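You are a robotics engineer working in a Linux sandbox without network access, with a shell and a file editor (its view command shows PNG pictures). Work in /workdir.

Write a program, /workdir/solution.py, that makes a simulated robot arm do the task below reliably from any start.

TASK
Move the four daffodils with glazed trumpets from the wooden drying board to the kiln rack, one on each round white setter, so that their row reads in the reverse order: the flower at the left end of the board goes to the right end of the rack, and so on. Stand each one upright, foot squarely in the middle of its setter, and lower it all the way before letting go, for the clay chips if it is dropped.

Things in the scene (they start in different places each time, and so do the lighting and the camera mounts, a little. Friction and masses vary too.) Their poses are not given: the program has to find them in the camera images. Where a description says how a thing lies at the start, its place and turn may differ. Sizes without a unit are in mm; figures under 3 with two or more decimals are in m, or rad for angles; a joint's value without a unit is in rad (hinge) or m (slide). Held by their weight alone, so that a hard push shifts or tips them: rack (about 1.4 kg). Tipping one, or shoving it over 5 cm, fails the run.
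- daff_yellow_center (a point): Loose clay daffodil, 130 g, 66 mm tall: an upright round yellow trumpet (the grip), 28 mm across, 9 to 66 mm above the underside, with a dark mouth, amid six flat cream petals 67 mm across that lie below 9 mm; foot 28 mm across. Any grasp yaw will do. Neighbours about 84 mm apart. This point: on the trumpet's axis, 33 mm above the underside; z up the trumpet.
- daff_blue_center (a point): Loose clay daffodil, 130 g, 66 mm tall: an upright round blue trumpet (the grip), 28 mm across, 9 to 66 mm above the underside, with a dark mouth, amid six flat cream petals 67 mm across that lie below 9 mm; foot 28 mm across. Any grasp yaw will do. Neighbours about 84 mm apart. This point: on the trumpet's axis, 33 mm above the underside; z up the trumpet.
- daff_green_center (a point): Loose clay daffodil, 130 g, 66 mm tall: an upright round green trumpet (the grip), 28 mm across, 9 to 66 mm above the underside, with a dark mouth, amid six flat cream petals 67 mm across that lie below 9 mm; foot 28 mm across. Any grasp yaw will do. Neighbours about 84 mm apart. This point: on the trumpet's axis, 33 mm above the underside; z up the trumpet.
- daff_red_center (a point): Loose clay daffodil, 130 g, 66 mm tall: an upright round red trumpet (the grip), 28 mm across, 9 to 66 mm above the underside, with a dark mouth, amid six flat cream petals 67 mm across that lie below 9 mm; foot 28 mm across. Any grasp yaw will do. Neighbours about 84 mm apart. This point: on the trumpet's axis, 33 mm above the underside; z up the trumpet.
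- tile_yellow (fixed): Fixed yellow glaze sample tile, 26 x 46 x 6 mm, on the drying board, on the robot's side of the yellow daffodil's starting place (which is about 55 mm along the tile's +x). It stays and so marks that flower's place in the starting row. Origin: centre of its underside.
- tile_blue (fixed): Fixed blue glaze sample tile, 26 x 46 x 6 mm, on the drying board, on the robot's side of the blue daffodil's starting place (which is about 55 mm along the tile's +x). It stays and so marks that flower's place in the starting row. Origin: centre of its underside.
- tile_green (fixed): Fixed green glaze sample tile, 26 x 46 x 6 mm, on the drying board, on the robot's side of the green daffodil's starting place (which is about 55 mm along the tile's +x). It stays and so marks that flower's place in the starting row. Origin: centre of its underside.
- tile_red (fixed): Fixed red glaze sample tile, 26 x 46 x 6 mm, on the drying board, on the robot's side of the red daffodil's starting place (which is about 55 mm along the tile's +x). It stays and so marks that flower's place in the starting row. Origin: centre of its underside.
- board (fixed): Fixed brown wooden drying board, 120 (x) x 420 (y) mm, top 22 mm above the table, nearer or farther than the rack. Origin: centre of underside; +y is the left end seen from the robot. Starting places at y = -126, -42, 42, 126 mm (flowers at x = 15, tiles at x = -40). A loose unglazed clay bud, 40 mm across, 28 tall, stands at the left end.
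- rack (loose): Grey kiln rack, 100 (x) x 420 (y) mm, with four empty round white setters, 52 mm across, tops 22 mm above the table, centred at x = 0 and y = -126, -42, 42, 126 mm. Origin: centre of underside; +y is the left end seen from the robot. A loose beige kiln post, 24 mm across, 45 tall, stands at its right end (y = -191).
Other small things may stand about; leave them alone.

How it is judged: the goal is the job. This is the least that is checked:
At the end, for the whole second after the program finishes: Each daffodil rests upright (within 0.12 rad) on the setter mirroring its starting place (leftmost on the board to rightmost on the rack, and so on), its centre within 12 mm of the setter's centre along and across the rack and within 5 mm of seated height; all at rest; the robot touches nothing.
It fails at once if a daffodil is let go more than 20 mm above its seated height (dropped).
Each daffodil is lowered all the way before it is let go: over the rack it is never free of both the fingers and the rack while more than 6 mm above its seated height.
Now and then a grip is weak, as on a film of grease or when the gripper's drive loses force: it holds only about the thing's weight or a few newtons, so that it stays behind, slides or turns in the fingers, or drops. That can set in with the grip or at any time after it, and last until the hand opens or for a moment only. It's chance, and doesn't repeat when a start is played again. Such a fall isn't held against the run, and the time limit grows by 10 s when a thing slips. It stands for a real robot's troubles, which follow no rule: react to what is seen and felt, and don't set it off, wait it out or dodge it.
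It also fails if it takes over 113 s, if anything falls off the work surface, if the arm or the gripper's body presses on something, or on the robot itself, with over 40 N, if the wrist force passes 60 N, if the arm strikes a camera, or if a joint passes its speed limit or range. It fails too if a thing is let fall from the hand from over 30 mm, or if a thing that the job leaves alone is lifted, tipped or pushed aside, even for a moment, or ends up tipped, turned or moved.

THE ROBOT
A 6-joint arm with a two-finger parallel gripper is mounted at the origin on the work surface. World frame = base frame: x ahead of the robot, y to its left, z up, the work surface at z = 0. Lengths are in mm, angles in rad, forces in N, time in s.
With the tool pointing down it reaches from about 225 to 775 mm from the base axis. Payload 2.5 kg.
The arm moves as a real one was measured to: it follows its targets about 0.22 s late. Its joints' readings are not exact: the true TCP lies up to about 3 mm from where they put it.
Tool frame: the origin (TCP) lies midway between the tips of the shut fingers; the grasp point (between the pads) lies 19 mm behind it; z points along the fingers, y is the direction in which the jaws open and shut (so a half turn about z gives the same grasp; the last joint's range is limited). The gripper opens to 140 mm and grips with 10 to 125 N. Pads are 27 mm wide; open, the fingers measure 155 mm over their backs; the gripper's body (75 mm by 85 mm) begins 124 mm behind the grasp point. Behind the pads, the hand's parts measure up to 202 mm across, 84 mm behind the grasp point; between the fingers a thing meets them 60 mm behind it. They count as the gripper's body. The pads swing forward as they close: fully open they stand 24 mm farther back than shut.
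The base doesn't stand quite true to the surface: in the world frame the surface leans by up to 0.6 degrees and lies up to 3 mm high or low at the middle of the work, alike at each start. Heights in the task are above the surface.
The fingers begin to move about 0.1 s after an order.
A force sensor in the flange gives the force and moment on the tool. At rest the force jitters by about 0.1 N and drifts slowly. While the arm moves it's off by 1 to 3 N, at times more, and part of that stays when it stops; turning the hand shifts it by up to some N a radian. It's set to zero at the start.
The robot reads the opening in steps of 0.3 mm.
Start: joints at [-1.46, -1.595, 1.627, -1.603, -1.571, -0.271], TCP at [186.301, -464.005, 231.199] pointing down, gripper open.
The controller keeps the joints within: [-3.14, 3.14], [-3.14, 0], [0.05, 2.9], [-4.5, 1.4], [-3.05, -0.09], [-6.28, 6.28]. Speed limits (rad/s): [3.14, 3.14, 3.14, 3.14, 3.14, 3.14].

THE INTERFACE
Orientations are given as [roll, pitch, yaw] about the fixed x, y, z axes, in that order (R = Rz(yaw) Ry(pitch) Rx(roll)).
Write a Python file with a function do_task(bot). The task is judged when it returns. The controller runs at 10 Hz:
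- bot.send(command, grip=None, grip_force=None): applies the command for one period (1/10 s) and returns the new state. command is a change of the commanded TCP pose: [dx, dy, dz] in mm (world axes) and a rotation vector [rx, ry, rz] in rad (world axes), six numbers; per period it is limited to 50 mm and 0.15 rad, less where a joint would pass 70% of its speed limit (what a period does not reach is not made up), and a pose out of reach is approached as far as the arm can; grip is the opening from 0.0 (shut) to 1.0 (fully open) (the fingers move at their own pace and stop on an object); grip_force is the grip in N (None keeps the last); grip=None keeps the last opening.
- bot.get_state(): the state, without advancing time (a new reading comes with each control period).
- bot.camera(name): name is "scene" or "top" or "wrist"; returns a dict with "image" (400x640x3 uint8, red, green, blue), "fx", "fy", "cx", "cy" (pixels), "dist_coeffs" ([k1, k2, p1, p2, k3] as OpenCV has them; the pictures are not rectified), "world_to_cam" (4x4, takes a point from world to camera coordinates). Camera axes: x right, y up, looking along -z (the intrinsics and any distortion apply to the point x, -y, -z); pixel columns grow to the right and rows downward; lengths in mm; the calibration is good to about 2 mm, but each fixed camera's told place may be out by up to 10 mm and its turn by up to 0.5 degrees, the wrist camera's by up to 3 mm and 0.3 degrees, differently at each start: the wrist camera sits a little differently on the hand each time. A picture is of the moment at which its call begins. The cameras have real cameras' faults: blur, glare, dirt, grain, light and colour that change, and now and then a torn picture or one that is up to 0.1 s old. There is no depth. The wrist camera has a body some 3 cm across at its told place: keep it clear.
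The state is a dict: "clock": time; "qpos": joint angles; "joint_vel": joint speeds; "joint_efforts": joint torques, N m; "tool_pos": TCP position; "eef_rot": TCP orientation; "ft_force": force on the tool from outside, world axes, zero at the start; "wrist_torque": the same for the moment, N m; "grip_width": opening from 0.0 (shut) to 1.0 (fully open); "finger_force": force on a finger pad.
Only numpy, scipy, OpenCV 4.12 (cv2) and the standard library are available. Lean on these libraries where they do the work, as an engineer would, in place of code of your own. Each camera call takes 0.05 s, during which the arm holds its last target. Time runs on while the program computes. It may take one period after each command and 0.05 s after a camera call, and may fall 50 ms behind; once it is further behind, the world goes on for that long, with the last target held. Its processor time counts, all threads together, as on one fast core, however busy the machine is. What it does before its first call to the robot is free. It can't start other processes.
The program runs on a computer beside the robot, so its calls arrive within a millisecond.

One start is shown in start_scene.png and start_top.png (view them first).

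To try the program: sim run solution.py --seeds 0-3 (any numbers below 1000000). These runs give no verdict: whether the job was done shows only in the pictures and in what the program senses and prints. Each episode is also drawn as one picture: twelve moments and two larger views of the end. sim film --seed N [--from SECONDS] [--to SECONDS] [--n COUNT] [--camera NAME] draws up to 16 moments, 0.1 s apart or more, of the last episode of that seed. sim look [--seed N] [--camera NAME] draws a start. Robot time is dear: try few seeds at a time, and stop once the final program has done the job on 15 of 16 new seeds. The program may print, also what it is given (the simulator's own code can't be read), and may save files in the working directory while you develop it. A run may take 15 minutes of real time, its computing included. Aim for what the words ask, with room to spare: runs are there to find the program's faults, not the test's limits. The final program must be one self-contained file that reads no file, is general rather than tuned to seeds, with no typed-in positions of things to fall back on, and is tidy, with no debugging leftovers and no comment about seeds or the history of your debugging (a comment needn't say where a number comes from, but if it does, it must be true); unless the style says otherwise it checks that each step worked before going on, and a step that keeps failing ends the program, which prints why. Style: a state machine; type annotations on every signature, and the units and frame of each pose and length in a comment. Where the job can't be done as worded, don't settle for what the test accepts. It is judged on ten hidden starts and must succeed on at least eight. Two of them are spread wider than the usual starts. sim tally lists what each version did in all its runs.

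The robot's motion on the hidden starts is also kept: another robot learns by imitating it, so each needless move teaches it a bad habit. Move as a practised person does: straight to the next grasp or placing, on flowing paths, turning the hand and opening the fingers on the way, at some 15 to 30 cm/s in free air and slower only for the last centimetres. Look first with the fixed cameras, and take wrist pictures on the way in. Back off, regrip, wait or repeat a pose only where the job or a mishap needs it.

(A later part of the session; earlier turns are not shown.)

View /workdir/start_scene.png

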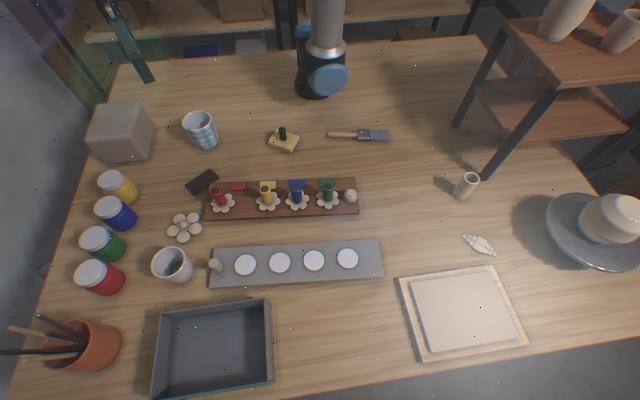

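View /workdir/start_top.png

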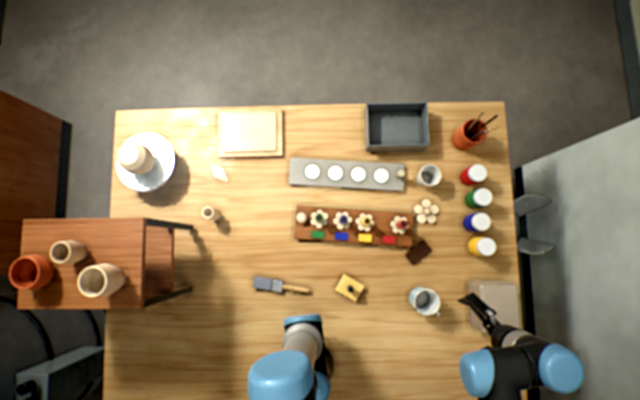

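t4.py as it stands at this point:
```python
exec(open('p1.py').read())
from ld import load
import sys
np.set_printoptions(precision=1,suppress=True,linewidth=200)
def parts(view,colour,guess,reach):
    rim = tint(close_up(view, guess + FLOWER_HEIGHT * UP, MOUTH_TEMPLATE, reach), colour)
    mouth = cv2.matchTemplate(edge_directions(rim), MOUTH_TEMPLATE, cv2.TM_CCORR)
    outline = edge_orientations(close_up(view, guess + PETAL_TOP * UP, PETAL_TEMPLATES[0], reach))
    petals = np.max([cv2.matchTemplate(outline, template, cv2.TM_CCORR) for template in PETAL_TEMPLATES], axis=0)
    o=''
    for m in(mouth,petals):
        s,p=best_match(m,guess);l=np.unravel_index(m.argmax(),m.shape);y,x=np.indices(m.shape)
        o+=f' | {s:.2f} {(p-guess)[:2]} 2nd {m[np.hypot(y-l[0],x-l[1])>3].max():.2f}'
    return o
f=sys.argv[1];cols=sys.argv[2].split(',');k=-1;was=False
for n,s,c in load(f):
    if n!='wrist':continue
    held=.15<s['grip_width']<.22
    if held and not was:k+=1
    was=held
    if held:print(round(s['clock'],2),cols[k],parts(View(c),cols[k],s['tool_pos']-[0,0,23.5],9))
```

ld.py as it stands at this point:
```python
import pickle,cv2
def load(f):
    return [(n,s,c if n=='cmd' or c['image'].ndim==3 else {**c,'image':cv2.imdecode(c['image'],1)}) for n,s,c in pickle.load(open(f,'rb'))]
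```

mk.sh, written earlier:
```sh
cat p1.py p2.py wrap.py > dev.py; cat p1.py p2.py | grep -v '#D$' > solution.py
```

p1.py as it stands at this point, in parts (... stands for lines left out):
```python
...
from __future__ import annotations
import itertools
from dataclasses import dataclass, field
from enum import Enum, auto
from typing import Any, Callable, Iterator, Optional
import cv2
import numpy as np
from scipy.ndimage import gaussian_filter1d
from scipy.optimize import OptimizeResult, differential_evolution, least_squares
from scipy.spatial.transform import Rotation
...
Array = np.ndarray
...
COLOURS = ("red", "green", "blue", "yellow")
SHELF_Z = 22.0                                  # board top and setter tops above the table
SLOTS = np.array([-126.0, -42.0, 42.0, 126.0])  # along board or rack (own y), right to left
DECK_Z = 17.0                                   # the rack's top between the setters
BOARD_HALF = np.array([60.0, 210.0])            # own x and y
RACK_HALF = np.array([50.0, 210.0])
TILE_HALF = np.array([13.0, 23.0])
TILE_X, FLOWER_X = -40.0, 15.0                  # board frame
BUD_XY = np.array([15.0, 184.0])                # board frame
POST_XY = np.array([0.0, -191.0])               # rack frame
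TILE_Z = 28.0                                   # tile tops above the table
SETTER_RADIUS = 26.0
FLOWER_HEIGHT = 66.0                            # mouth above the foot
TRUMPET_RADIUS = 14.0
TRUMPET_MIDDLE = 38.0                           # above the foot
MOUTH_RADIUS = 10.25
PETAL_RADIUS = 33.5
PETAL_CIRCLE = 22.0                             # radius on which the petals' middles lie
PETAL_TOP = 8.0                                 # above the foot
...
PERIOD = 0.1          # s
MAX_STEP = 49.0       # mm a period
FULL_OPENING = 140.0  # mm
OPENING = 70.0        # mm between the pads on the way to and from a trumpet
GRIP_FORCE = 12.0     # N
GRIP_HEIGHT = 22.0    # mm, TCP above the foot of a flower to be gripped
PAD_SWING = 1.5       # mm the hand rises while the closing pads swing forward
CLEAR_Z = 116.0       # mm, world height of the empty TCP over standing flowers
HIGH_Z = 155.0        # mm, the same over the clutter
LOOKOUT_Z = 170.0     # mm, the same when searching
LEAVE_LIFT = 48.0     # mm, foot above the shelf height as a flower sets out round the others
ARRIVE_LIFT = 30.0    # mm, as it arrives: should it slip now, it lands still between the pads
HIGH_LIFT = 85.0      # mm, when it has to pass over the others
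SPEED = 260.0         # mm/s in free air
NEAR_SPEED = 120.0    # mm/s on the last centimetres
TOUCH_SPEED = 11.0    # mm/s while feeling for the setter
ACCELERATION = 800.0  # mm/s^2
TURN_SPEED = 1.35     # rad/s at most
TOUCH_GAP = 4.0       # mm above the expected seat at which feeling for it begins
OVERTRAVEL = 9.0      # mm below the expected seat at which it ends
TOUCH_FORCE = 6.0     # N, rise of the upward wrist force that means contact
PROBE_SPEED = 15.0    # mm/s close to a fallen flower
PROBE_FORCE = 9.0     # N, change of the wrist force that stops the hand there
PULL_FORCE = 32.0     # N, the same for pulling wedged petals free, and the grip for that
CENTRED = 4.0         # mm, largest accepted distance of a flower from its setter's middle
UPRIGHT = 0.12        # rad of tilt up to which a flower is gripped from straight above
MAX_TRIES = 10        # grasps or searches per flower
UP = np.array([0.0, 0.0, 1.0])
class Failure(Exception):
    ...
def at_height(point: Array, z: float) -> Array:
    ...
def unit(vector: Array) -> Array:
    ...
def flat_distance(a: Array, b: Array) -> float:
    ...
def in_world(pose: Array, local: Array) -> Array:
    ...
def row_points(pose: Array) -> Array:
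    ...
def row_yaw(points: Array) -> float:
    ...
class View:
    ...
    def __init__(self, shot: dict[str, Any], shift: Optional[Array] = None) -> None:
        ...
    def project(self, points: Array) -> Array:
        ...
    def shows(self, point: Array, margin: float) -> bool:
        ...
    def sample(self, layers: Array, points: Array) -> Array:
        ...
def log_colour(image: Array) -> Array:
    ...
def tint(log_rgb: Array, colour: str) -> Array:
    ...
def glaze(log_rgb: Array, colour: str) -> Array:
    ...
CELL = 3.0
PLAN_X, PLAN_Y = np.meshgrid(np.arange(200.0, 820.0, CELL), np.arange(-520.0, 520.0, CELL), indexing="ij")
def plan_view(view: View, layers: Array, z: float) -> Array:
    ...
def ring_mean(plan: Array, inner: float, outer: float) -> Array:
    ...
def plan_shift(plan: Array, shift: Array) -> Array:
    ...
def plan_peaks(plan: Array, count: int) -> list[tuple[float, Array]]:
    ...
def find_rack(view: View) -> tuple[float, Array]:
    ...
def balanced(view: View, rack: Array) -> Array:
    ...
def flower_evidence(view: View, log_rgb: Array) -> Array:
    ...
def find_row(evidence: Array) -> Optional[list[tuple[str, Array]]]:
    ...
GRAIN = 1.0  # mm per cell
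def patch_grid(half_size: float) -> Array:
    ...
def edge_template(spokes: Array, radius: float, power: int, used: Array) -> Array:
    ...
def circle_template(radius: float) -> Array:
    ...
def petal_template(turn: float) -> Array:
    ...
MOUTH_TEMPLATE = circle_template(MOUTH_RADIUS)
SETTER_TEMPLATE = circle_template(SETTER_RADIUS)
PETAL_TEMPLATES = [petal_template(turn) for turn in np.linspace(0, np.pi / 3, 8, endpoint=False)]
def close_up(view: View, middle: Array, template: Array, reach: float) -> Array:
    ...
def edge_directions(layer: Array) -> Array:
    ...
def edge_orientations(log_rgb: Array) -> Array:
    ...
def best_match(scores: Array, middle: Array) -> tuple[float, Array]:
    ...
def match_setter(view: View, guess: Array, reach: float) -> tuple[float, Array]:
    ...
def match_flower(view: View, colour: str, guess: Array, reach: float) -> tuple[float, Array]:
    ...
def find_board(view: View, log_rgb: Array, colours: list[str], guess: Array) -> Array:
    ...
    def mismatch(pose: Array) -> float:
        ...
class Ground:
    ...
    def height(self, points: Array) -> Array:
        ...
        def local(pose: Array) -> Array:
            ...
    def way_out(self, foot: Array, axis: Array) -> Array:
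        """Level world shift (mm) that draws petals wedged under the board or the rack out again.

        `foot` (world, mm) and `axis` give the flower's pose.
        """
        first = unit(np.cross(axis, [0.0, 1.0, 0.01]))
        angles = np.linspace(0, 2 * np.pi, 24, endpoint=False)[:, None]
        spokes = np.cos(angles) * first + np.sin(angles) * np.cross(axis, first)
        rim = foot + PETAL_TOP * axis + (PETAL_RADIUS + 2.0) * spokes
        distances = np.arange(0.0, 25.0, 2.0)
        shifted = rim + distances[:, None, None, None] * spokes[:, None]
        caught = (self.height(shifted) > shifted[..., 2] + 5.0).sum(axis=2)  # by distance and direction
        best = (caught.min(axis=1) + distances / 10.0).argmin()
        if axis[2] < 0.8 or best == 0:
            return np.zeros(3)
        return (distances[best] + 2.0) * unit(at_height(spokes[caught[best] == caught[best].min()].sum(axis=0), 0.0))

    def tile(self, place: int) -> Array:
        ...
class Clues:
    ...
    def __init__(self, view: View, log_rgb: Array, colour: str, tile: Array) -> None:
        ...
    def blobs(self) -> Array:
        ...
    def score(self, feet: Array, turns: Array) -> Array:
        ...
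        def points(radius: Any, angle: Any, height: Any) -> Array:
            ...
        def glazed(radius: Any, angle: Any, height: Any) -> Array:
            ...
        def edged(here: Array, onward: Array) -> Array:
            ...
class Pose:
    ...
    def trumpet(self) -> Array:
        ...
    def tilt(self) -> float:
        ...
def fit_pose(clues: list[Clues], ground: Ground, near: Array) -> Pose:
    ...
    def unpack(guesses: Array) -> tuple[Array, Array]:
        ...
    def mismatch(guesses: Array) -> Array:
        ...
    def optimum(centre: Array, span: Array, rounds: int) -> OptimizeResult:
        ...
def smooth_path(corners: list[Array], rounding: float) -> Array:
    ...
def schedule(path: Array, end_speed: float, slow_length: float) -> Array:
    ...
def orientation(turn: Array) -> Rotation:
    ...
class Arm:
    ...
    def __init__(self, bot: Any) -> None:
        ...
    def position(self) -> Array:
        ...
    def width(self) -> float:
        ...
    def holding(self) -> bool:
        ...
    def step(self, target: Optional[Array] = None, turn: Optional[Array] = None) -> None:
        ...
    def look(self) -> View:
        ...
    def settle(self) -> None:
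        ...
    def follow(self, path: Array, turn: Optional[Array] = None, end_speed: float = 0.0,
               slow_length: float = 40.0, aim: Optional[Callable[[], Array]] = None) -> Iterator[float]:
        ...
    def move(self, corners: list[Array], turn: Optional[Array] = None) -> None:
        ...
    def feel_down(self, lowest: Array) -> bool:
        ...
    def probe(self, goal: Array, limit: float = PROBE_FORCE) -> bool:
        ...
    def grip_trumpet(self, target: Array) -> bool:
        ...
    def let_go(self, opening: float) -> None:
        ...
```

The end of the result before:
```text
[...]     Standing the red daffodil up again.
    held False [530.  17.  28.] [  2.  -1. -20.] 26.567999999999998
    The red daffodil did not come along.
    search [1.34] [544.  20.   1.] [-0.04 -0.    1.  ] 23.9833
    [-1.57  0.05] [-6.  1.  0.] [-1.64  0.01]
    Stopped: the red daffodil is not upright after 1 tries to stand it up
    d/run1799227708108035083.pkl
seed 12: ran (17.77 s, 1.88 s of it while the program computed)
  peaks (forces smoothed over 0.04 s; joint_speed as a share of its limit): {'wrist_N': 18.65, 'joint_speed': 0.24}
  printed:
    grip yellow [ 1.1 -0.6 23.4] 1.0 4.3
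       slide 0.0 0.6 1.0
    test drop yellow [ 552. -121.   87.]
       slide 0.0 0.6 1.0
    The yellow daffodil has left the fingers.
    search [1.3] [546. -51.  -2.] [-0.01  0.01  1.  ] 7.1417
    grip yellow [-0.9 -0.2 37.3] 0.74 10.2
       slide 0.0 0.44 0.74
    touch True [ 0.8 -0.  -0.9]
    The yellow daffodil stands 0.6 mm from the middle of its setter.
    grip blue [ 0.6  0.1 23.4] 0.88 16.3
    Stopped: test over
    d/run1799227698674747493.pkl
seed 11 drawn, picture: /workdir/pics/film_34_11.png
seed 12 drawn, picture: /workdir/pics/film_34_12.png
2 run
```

```bash
cd /workdir; python3 - <<'E'
s=open('p1.py').read()
def rep(a,b,n=1):
    global s
    assert s.count(a)>=1,a
    s=s.replace(a,b)
rep("Level world shift (mm) that draws petals wedged under the board or the rack out again.\n\n        `foot` (world, mm) and `axis` give the flower's pose.","World shift (mm) that draws petals wedged under the board or the rack out again.\n\n        `foot` (world, mm) and `axis` give the flower's pose. One that leans is drawn out the way it\n        went in, in its petals' plane; an upright one is kept level, as lifting would jam it.")
rep("        return (distances[best] + 2.0) * unit(at_height(spokes[caught[best] == caught[best].min()].sum(axis=0), 0.0))","        way = spokes[caught[best] == caught[best].min()].sum(axis=0)\n        return (distances[best] + 2.0) * unit(way if axis[2] < np.cos(UPRIGHT) else at_height(way, 0.0))")
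open('p1.py','w').write(s)
s=open('drop.py').read();rep("0.45 if","0.42 if");rep("MAX_RIGHTINGS = 1","MAX_RIGHTINGS = 2");open('drop.py','w').write(s)
E
sh mk.sh; sim run devdrop.py --seeds 11-14
```

```text
seed 11: ran (41.61 s, 5.46 s of it while the program computed)
  peaks (forces smoothed over 0.04 s; joint_speed as a share of its limit): {'wrist_N': 19.12, 'joint_speed': 0.41}
  printed:
    grip red [ 2.1  0.1 23.5] 1.34 3.8
    test drop red [509. -47.  91.]
    The red daffodil has left the fingers.
    search [1.16] [548.  14.   6.] [ 0.19 -0.02  0.98] 6.2417
    again 1.34 [548.  15.   1.] [ 0.19 -0.02  0.98] 8.8333
    [-0.12 -0.2 ] [-14.   2.   3.] [-0.07 -0.  ]
    Standing the red daffodil up again.
    held True [540.  16.  38.] [ 16.  -1. -12.] 26.567999999999998
    stand touch [ 0.4 -0.2 -0.7] 26.2167
    search [1.61] [ 471. -100.   23.] [ 0.01 -0.01  1.  ] 30.2167
    grip red [ 2.1  0.1 23.4] 1.18 33.8
    touch True [ 0.7  0.1 -1. ]
    The red daffodil stands 0.8 mm from the middle of its setter.
    grip yellow [ 1.9  0.2 23.5] 1.18 39.9
    Stopped: test over
    d/run1799227797088301105.pkl
seed 12: ran (37.8 s, 3.65 s of it while the program computed)
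  peaks (forces smoothed over 0.04 s; joint_speed as a share of its limit): {'wrist_N': 16.59, 'joint_speed': 0.24}
  printed:
    grip yellow [ 1.1 -0.6 23.4] 1.03 4.0
    test drop yellow [ 568. -156.   89.]
       slide 0.0 0.62 1.03
    The yellow daffodil has left the fingers.
    search [1.31] [544. -87.  -1.] [-0.01  0.01  1.  ] 6.625
    [-1.57  0.  ] [-4.  0.  0.] [-1.65 -0.01]
    Standing the yellow daffodil up again.
    held True [540. -86.  41.] [-1.  1. -2.] 26.567999999999998
    stand touch [ 0.5 -0.3  0. ] 21.4
    search [1.37] [ 640. -265.   18.] [-0.02  0.01  1.  ] 23.9
    grip yellow [ 1.  -1.1 23.3] 1.09 27.4
       slide 12.2 1.14 1.09
    The yellow daffodil slips; setting it back to grip it anew.
       slide 28.7 1.17 1.09
    set back 1.2 [ 0.2 -0.1  0. ] [-0.1  0.1 27. ]
    grip yellow [ 1.  -0.6 23.6] 1.12 29.6
       slide 0.0 0.67 1.12
       slide 0.0 0.67 1.12
       slide 0.0 0.67 1.12
       slide 0.0 0.67 1.12
       slide 0.0 0.67 1.12
       slide 0.0 0.67 1.12
       slide 0.0 0.67 1.12
    touch True [ 0.7 -0.  -1.6]
    The yellow daffodil stands 1.5 mm from the middle of its setter.
    grip blue [ 0.6 -0.3 23.3] 0.92 36.1
    Stopped: test over
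    d/run1799227799002134870.pkl
seed 13: ran (20.1 s, 2.75 s of it while the program computed)
  peaks (forces smoothed over 0.04 s; joint_speed as a share of its limit): {'wrist_N': 17.31, 'joint_speed': 0.25}
  printed:
    grip yellow [ 2.6 -0.6 23.6] 1.12 4.8
       slide 17.5 1.15 1.12
    The yellow daffodil slips; setting it back to grip it anew.
       slide 29.3 1.21 1.12
    set back 1.22 [-0.2 -0.1  0. ] [-0.1  0.1 26.2]
    grip yellow [ 3.2 -0.5 23.6] 1.11 6.9
    test drop yellow [565. 114.  88.]
    The yellow daffodil has left the fingers.
    search [1.37] [536. 173.  19.] [-0.09  0.01  1.  ] 9.4583
    grip yellow [ 3.6  0.7 23.7] 0.93 13.4
    touch True [0.9 0.1 3.8]
    The yellow daffodil stands 2.5 mm from the middle of its setter.
    grip blue [ 2.6 -1.2 23.4] 1.24 18.4
    Stopped: test over
    d/run1799227777937042041.pkl
seed 14: ran (41.69 s, 5.54 s of it while the program computed)
  peaks (forces smoothed over 0.04 s; joint_speed as a share of its limit): {'wrist_N': 21.08, 'joint_speed': 0.42}
  printed:
    grip yellow [ 1.8 -0.1 23.7] 1.23 4.2
    test drop yellow [571. -59.  87.]
    The yellow daffodil has left the fingers.
    search [0.88] [558.   3.  10.] [0.13 0.01 0.99] 6.95
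    again 1.05 [557.   3.   2.] [0.15 0.01 0.99] 9.8833
    [ 0.05 -0.15] [-22.  -0.   3.] [0.07 0.01]
    Standing the yellow daffodil up again.
    held True [539.   4.  39.] [ 1.  0. -3.] 26.567999999999998
    stand touch [ 0.4 -0.2  0.8] 27.3833
    search [1.38] [ 661. -149.   20.] [-0.01 -0.01  1.  ] 31.3833
    grip yellow [ 1.8 -0.4 23.2] 1.21 34.3
    touch True [ 0.8 -0.1 -1.4]
    The yellow daffodil stands 1.0 mm from the middle of its setter.
    grip green [ 1.8  0.  23.6] 1.27 40.0
    Stopped: test over
    d/run1799227804327225872.pkl
seed 11 drawn, picture: /workdir/pics/film_38_11.png
seed 12 drawn, picture: /workdir/pics/film_38_12.png
seed 13 drawn, picture: /workdir/pics/film_38_13.png
seed 14 drawn, picture: /workdir/pics/film_38_14.png
4 run
```

```bash
cd /workdir; python3 t4.py d/run1799227799002134870.pkl y,yellow,yellow,yellow,blue 2>&1 | tail -0; python3 - <<'E'
from ld import *
import numpy as np
T=[]
for n,s,c in load('d/run1799227799002134870.pkl'):
    if n=='wrist' and 29.4<s['clock']<34.5:
        im=c['image'][150:310,255:415].astype('f4');T.append(cv2.putText(cv2.resize(np.clip((im/np.percentile(im,99))**.6*255,0,255).astype('u1')[...,::-1],None,fx=2,fy=2),str(round(s['clock'],1)),(5,20),0,.7,(255,0,0),2))
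T=(T+[T[0]*0]*15)[:15]
cv2.imwrite('m.png',np.vstack([np.hstack(T[i:i+5]) for i in(0,5,10)]))
E
sed -n '/^class State/,$p' solution.py
```

View /workdir/m.png

```text
class State(Enum):
    SURVEY = auto()
    CHOOSE = auto()
    REACH = auto()
    GRASP = auto()
    CARRY = auto()
    SET_BACK = auto()
    SEAT = auto()
    RELEASE = auto()
    SEARCH = auto()
    STAND_UP = auto()
    FINISH = auto()
    DONE = auto()


class Job:
    """One method per state; each checks its own step and returns the state to go on with."""

    def __init__(self, bot: Any) -> None:
        self.arm = Arm(bot)
        self.rack = Rack(np.zeros(3))
        self.flowers: list[Flower] = []  # in the order in which they are moved
        self.flower: Flower              # the one being moved
        self.grip: Grip                  # how it sits in the hand
        self.landing = np.zeros(3)       # where its foot is to be set down, world, mm
        self.overtravel = OVERTRAVEL     # how far below that the ground may be, mm
        self.down = self.arm.turn        # the hand's working [yaw, lean], world, rad
        self.across = np.zeros(3)        # level unit vector across the rows, world
        self.jaw_bias = np.zeros(3)      # the wrist camera's error as the shut jaws show it, world, mm
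        self.first_shot: dict[str, Any]  # the scene camera's picture of the start
        self.first_row: Array            # the flowers' xy at the start, right to left, by the fixed cameras, world, mm
        self.first_rack: Array           # the rack's pose by the fixed cameras, world [mm, mm, rad]
        self.scene_rack: Array           # the same by the scene camera alone
        self.scene_shift: Optional[Array] = None  # that camera's error, world, mm
        self.board: Optional[Array] = None  # world [mm, mm, rad]; only a search needs it
        self.righting: Righting

    def run(self) -> None:
        steps = {State.SURVEY: self.survey, State.CHOOSE: self.choose, State.REACH: self.reach,
                 State.GRASP: self.grasp, State.CARRY: self.carry, State.SET_BACK: self.set_back,
                 State.SEAT: self.seat, State.RELEASE: self.release, State.SEARCH: self.search,
                 State.STAND_UP: self.stand_up, State.FINISH: self.finish}
        state = State.SURVEY
        while state is not State.DONE:
            state = steps[state]()

    def waiting(self) -> list[Flower]:
        return [flower for flower in self.flowers if not flower.placed]

    def grasp_point(self) -> Array:
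        """TCP (world, mm) for gripping the present flower; above the tiles even for one on the table."""
        foot = self.flower.foot
        return at_height(foot + self.jaw_bias, max(foot[2] + GRIP_HEIGHT, TILE_Z + 8.0))

    def other_feet(self) -> list[Array]:
        """World points (mm) at which the other flowers stand."""
        return [other.foot for other in self.flowers if other is not self.flower]

    def watch(self, view: View) -> None:
        """Refine the rack and the next two flowers from a wrist picture."""
        before = self.rack.pose
        self.rack.observe(view, self.arm, [flower.slot for flower in self.waiting()])
        for flower in self.waiting():
            if not flower.known:  # the fixed cameras' error is much the same at the rack and the board
                flower.foot = flower.foot + at_height(self.rack.pose - before, 0.0)
        for flower in [self.flower, *[other for other in self.waiting() if other is not self.flower][:1]]:
            flower.observe(view, self.arm)

    def accept(self) -> bool:
        """Count the present flower, seen upright, as placed if it is in its setter's middle."""
        flower = self.flower
        miss = float(np.linalg.norm(flower.foot - self.rack.setter(flower.slot)))
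        flower.placed = miss <= CENTRED
        if flower.placed:
            print(f"The {flower.colour} daffodil stands {miss:.1f} mm from the middle of its setter.")
        return flower.placed

    def scene_view(self, shot: dict[str, Any]) -> View:
        """A scene picture, its camera moved so that it sees the rack where the wrist camera does."""
        if self.scene_shift is None:
            self.scene_shift = at_height(self.rack.pose - self.scene_rack, 0.0)
        return View(shot, self.scene_shift)

    def ground(self) -> Ground:
        if self.board is None:
            yaw = row_yaw(self.first_row)
            places = in_world(np.array([0.0, 0.0, yaw]), [[FLOWER_X, slot] for slot in SLOTS])
            middle = np.median(self.first_row - places, axis=0) + (self.rack.pose - self.first_rack)[:2]
            view = self.scene_view(self.first_shot)
            self.board = find_board(view, balanced(view, self.rack.pose),
                                    [flower.colour for flower in self.flowers], np.append(middle, yaw))
        return Ground(self.board, self.rack.pose)

    def clues(self, view: View) -> Clues:
        """What a picture says about the present flower."""
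        return Clues(view, balanced(view, self.rack.pose), self.flower.colour, self.ground().tile(3 - self.flower.slot))

    def lookout(self, point: Array) -> Array:
        """TCP (world, mm) with the wrist camera over a world point (mm), not far left of the rows."""
        tcp = at_height(point + orientation(self.down).apply([-60.0, 0.0, 0.0]), LOOKOUT_Z)
        tcp[1] = min(tcp[1], max(self.first_row[-1, 1], self.rack.setter(3)[1]) + 40.0)
        tcp[:2] *= min(1.0, 750.0 / np.hypot(*tcp[:2]))
        return tcp

    def doubt_neighbours(self, view: View, points: list[Array]) -> None:
        """Have flowers near the world points (mm) of a fall seen afresh before they are trusted."""
        for other in self.flowers:
            if other is not self.flower and min(flat_distance(other.foot, point) for point in points) < 80.0:
                other.sightings, other.known = [], False
                seen = other.observe(view, self.arm)
                if other.placed and (not seen or flat_distance(other.foot, self.rack.setter(other.slot)) > CENTRED):
                    other.placed, other.doubted = False, True

    def survey(self) -> State:
        """Find the rack and the row of flowers with the fixed cameras."""
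        for _ in range(4):
            shots = [self.arm.bot.camera(name) for name in ("scene", "top")]
            views = [View(shot) for shot in shots]
            racks = [find_rack(view) for view in views]
            _, best = max(racks, key=lambda found: found[0])
            usable = [(view, pose) for view, (score, pose) in zip(views, racks)
                      if score > 0.7 and flat_distance(pose, best) < 40.0]
            if not usable:
                continue
            self.rack.pose = np.mean([pose for _, pose in usable], axis=0)
            row = find_row(sum(plan_shift(flower_evidence(view, balanced(view, pose)), self.rack.pose - pose)
                               for view, pose in usable) / len(usable))
            if row is None:
                continue
            self.flowers = [Flower(colour, 3 - place, at_height(point, SHELF_Z))
                            for place, (colour, point) in enumerate(row)]
            self.first_shot, self.first_row = shots[0], np.array([point for _, point in row])
            self.first_rack = self.rack.pose
            self.scene_rack = usable[0][1] if usable[0][0] is views[0] else self.rack.pose
            yaw = (row_yaw(self.first_row) + self.rack.pose[2]) / 2
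            self.across = np.array([np.cos(yaw), np.sin(yaw), 0.0])
            self.down = np.array([yaw - np.pi / 2, 0.0])  # the jaws open across the rows
            return State.CHOOSE
        raise Failure("the fixed cameras do not show the rack and a row of four daffodils")

    def choose(self) -> State:
        """Work from the right end of the board, which is nearest to where the hand starts."""
        if not self.waiting():
            return State.FINISH
        self.flower = self.waiting()[0]
        return State.SEARCH if self.flower.doubted else State.REACH

    def reach(self) -> State:
        """Bring the open fingers round the trumpet, steering by wrist pictures on the way in."""
        arm, flower = self.arm, self.flower
        arm.opening = OPENING if not flower.tries else NARROW
        over_z = HIGH_Z if arm.target[2] > HIGH_Z else CLEAR_Z
        path = smooth_path([arm.target, at_height(arm.target, max(arm.target[2], CLEAR_Z)),
                            at_height(self.grasp_point(), over_z), self.grasp_point()], 18.0)
        slow_length = 40.0 if flower.sightings else over_z - path[-1, 2]
        for tick, left in enumerate(arm.follow(path, self.down, slow_length=slow_length, aim=self.grasp_point)):
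            if left < 1.2 and tick % 2 == 0:
                self.watch(arm.look())
            if not flower.sightings and left < 1.0 and arm.target[2] < flower.foot[2] + FLOWER_HEIGHT + 20.0:
                arm.settle()
                for _ in range(2):
                    self.watch(arm.look())
                if not flower.sightings:
                    print(f"The wrist camera does not show the {flower.colour} daffodil.")
                    return State.GRASP if flower.known and arm.probe(self.grasp_point()) else State.SEARCH
        return State.GRASP

    def grasp(self) -> State:
        """Close on the trumpet and note just how the flower sits in the hand."""
        arm, flower = self.arm, self.flower
        flower.count_try()
        arm.step()
        if not arm.grip_trumpet(arm.target + PAD_SWING * UP):
            print(f"The fingers closed to {arm.width:.0f} mm, not on the {flower.colour} trumpet.")
            return State.SEARCH
        flower.put_at(at_height(arm.position - self.jaw_bias, flower.foot[2]))
        for _ in range(3):
            view = arm.look()
            score = flower.observe(view, arm)
            if score:
                break
        self.rack.observe(view, arm, [other.slot for other in self.waiting()])
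        self.grip = Grip(arm.position - flower.foot, view.to_camera @ np.append(flower.foot, 1.0), score)
        self.jaw_bias = np.clip(self.grip.offset @ self.across, -4.0, 4.0) * self.across
        return State.CARRY

    def carry(self) -> State:
        """Lift the flower and take it to just above its setter, watching it in the hand."""
        arm, flower, grip = self.arm, self.flower, self.grip

        def goal() -> Array:
            return self.rack.setter(flower.slot) + grip.offset + gap * UP

        gap = TOUCH_GAP if flower.foot[2] == SHELF_Z else 2.5 * TOUCH_GAP  # other heights are less sure
        post = at_height(in_world(self.rack.pose, POST_XY), DECK_Z)
        path = carry_path(arm.target, goal(), grip.offset[2], self.across, [*self.other_feet(), post])
        for tick, left in enumerate(arm.follow(path, end_speed=TOUCH_SPEED, slow_length=25.0, aim=goal)):
            if not arm.holding:
                print(f"The {flower.colour} daffodil has left the fingers.")
                flower.put_at(at_height(arm.position, SHELF_Z))
                arm.step(at_height(arm.target, arm.position[2] + 15.0))  # keep off its top
                return State.SEARCH
            lifting = flat_distance(arm.position - grip.offset, flower.foot) < 10.0 and left > 0.6
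            if tick > 0 and (lifting or tick % 2 == 0):
                view = arm.look()
                grip.observe(view, flower.colour)
                if lifting and grip.slide:
                    return State.SET_BACK
                if left < 0.8:
                    self.rack.observe(view, arm, [other.slot for other in self.waiting() if other is not flower])
            if grip.slide and left < 0.6 and arm.target[2] < goal()[2] + grip.slide + 15.0:
                print(f"The {flower.colour} daffodil has slid in the fingers; feeling for the setter early.")
                break
        self.landing, self.overtravel = self.rack.setter(flower.slot), OVERTRAVEL
        return State.SEAT

    def set_back(self) -> State:
        """The flower slips as it is lifted: stop, and let go once it stands where it stood."""
        arm, flower = self.arm, self.flower
        print(f"The {flower.colour} daffodil slips; setting it back to grip it anew.")
        self.landing, self.overtravel = flower.foot, 2.0
        gripped = flower.foot + self.grip.offset  # TCP, world, mm
        arm.step(at_height(gripped, arm.position[2]))  # counters the lag, so that the hand stops short
        arm.step(at_height(gripped, arm.position[2]))
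        arm.settle()
        view = arm.look()
        self.grip.observe(view, flower.colour)
        score, foot = match_flower(view, flower.colour, flower.foot, 4.0)
        stayed = (score > 0.7 * self.grip.score and flat_distance(foot, flower.foot) < 1.0
                  and self.grip.slide > arm.position[2] - gripped[2] - 6.0)
        return State.RELEASE if stayed else State.SEAT

    def seat(self) -> State:
        """Lower until the wrist feels the flower stand.

        In a weak grip it slides up the fingers unfelt, so the hand also stops well past the
        height at which it must be down, with the fingertips still clear of the petals.
        """
        arm = self.arm
        seated = self.landing + self.grip.offset  # TCP, world, mm
        felt = arm.feel_down(seated - self.overtravel * UP)
        if not arm.holding:
            self.flower.put_at(self.landing)
            return State.SEARCH
        return State.RELEASE

    def release(self) -> State:
        """Let go, and see whether the flower stands in the middle of its setter."""
        arm, flower = self.arm, self.flower
        arm.let_go(OPENING)
        flower.put_at(self.landing)
        if not any(flower.observe(arm.look(), arm) for _ in range(3)):
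            print(f"The {flower.colour} daffodil is not seen where it was set down.")
            return State.SEARCH
        if self.accept():
            return State.CHOOSE
        arm.move([self.grasp_point()])
        return State.GRASP

    def search(self) -> State:
        """Look down from over where the flower was last, and find how it stands or lies."""
        arm, flower = self.arm, self.flower
        flower.count_try()
        arm.opening = OPENING
        arm.move([at_height(arm.target, max(arm.target[2], CLEAR_Z + 15.0)), self.lookout(flower.foot)], self.down)
        arm.settle()
        view, ground = arm.look(), self.ground()
        self.rack.sightings = []  # the mishap may have shifted it
        self.rack.observe(view, arm, [other.slot for other in self.waiting()])
        clues = [self.clues(view), self.clues(self.scene_view(arm.bot.camera("scene")))]
        nearness = 1.0 / (1.0 + (np.hypot(PLAN_X - flower.foot[0], PLAN_Y - flower.foot[1]) / 300.0) ** 2)
        poses = []
        for _, point in plan_peaks((clues[0].blobs() + 0.1) * (clues[1].blobs() + 0.1) * nearness, 3):
            poses.append(fit_pose(clues, ground, point))
            if poses[-1].score > 0.85:
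                break
        pose = max(poses, key=lambda found: found.score)
        if not flower.doubted:
            self.doubt_neighbours(view, [flower.foot, pose.foot])
        if pose.tilt > UPRIGHT or pose.score < 1.1:  # a second viewpoint settles its height and tilt
            side = self.across * np.sign((arm.target - pose.trumpet) @ self.across)
            arm.move([self.lookout(pose.trumpet - 70.0 * side)])
            arm.settle()
            view = arm.look()
            clues = [clue for clue in (*clues, self.clues(view)) if clue.view.shows(pose.trumpet, 10)]
            pose = fit_pose(clues or [self.clues(view)], ground, pose.trumpet)
        if pose.score < 0.7:
            print(f"The {flower.colour} daffodil is not clearly in view; looking from another place.")
            flower.foot = flower.foot + 45.0 * (-1) ** flower.tries * flower.tries ** 0.5 * self.across
            return State.SEARCH
        flower.foot, flower.doubted = at_height(pose.trumpet, SHELF_Z), False

        if pose.tilt < UPRIGHT:
            floor = float(ground.height(pose.foot))
            flower.put_at(at_height(pose.foot, floor) if abs(pose.foot[2] - floor) < 6.0 else pose.foot)
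            flower.observe(view, arm)
            if self.accept():
                return State.CHOOSE
            if (hand_fits(self.grasp_point(), self.down, ground, self.other_feet())
                    and not ground.way_out(flower.foot, UP).any()):
                return State.REACH
        righting = plan_righting(pose, ground, self.other_feet(), self.down[0])
        if righting is None:
            raise Failure(f"the {flower.colour} daffodil lies at {pose.foot.round()}, tilted by "
                          f"{pose.tilt:.1f} rad, where the hand cannot safely take it")
        self.righting = righting
        return State.STAND_UP

    def stand_up(self) -> State:
        """Pick up a fallen flower and stand it on the board, to be taken from above as usual."""
        arm, flower, plan = self.arm, self.flower, self.righting
        flower.rightings += 1
        if flower.rightings > MAX_RIGHTINGS:
            raise Failure(f"the {flower.colour} daffodil is not upright after {MAX_RIGHTINGS} tries to stand it up")
        print(f"Standing the {flower.colour} daffodil up again.")
        arm.opening = NARROW
        before = plan.grasp - 45.0 * orientation(plan.grasp_turn).apply(UP)
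        arm.move([at_height(before, HIGH_Z)], plan.grasp_turn * [1.0, 0.0])
        arm.move([before], plan.grasp_turn)
        freed = plan.grasp + plan.drag
        arm.grip_force = PULL_FORCE if plan.drag.any() else GRIP_FORCE
        held = (arm.probe(plan.grasp) and arm.grip_trumpet(plan.grasp)
                and arm.probe(freed, PULL_FORCE) and arm.probe(freed + 12.0 * UP, 1.5 * PROBE_FORCE))
        arm.grip_force = GRIP_FORCE
        for point, turn in ((at_height(freed, 0.8 * CLEAR_Z), plan.grasp_turn),
                            (at_height(freed, HIGH_Z), plan.grasp_turn * [1.0, 0.0]),
                            (at_height(plan.stand, HIGH_Z), plan.stand_turn * [1.0, 0.0]),
                            (at_height(plan.stand, CLEAR_Z), plan.stand_turn),
                            (plan.stand + 15.0 * UP, plan.stand_turn)):
            if held:
                arm.move([point], turn)
                held = arm.holding
                flower.foot = at_height(arm.position, SHELF_Z)
        if held:
            arm.settle()
            arm.feel_down(plan.stand - OVERTRAVEL * UP)
            flower.foot = plan.spot
        else:
            print(f"The {flower.colour} daffodil did not come along.")
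            arm.feel_down(at_height(arm.target, plan.grasp[2]))
        arm.let_go(NARROW)
        back = arm.target - 45.0 * orientation(arm.turn).apply(UP)
        arm.move([back, at_height(back, max(back[2], CLEAR_Z))])
        arm.move([at_height(arm.target, LOOKOUT_Z)], arm.turn * [1.0, 0.0])
        return State.SEARCH

    def finish(self) -> State:
        """Draw the open hand up, clear of the last flower."""
        self.arm.move([at_height(self.arm.target, max(self.arm.target[2], CLEAR_Z))])
        print("All four daffodils stand on their setters in the reverse order.")
        return State.DONE


def do_task(bot: Any) -> None:
    try:
        Job(bot).run()
    except Failure as failure:
        print(f"Stopped: {failure}")
```

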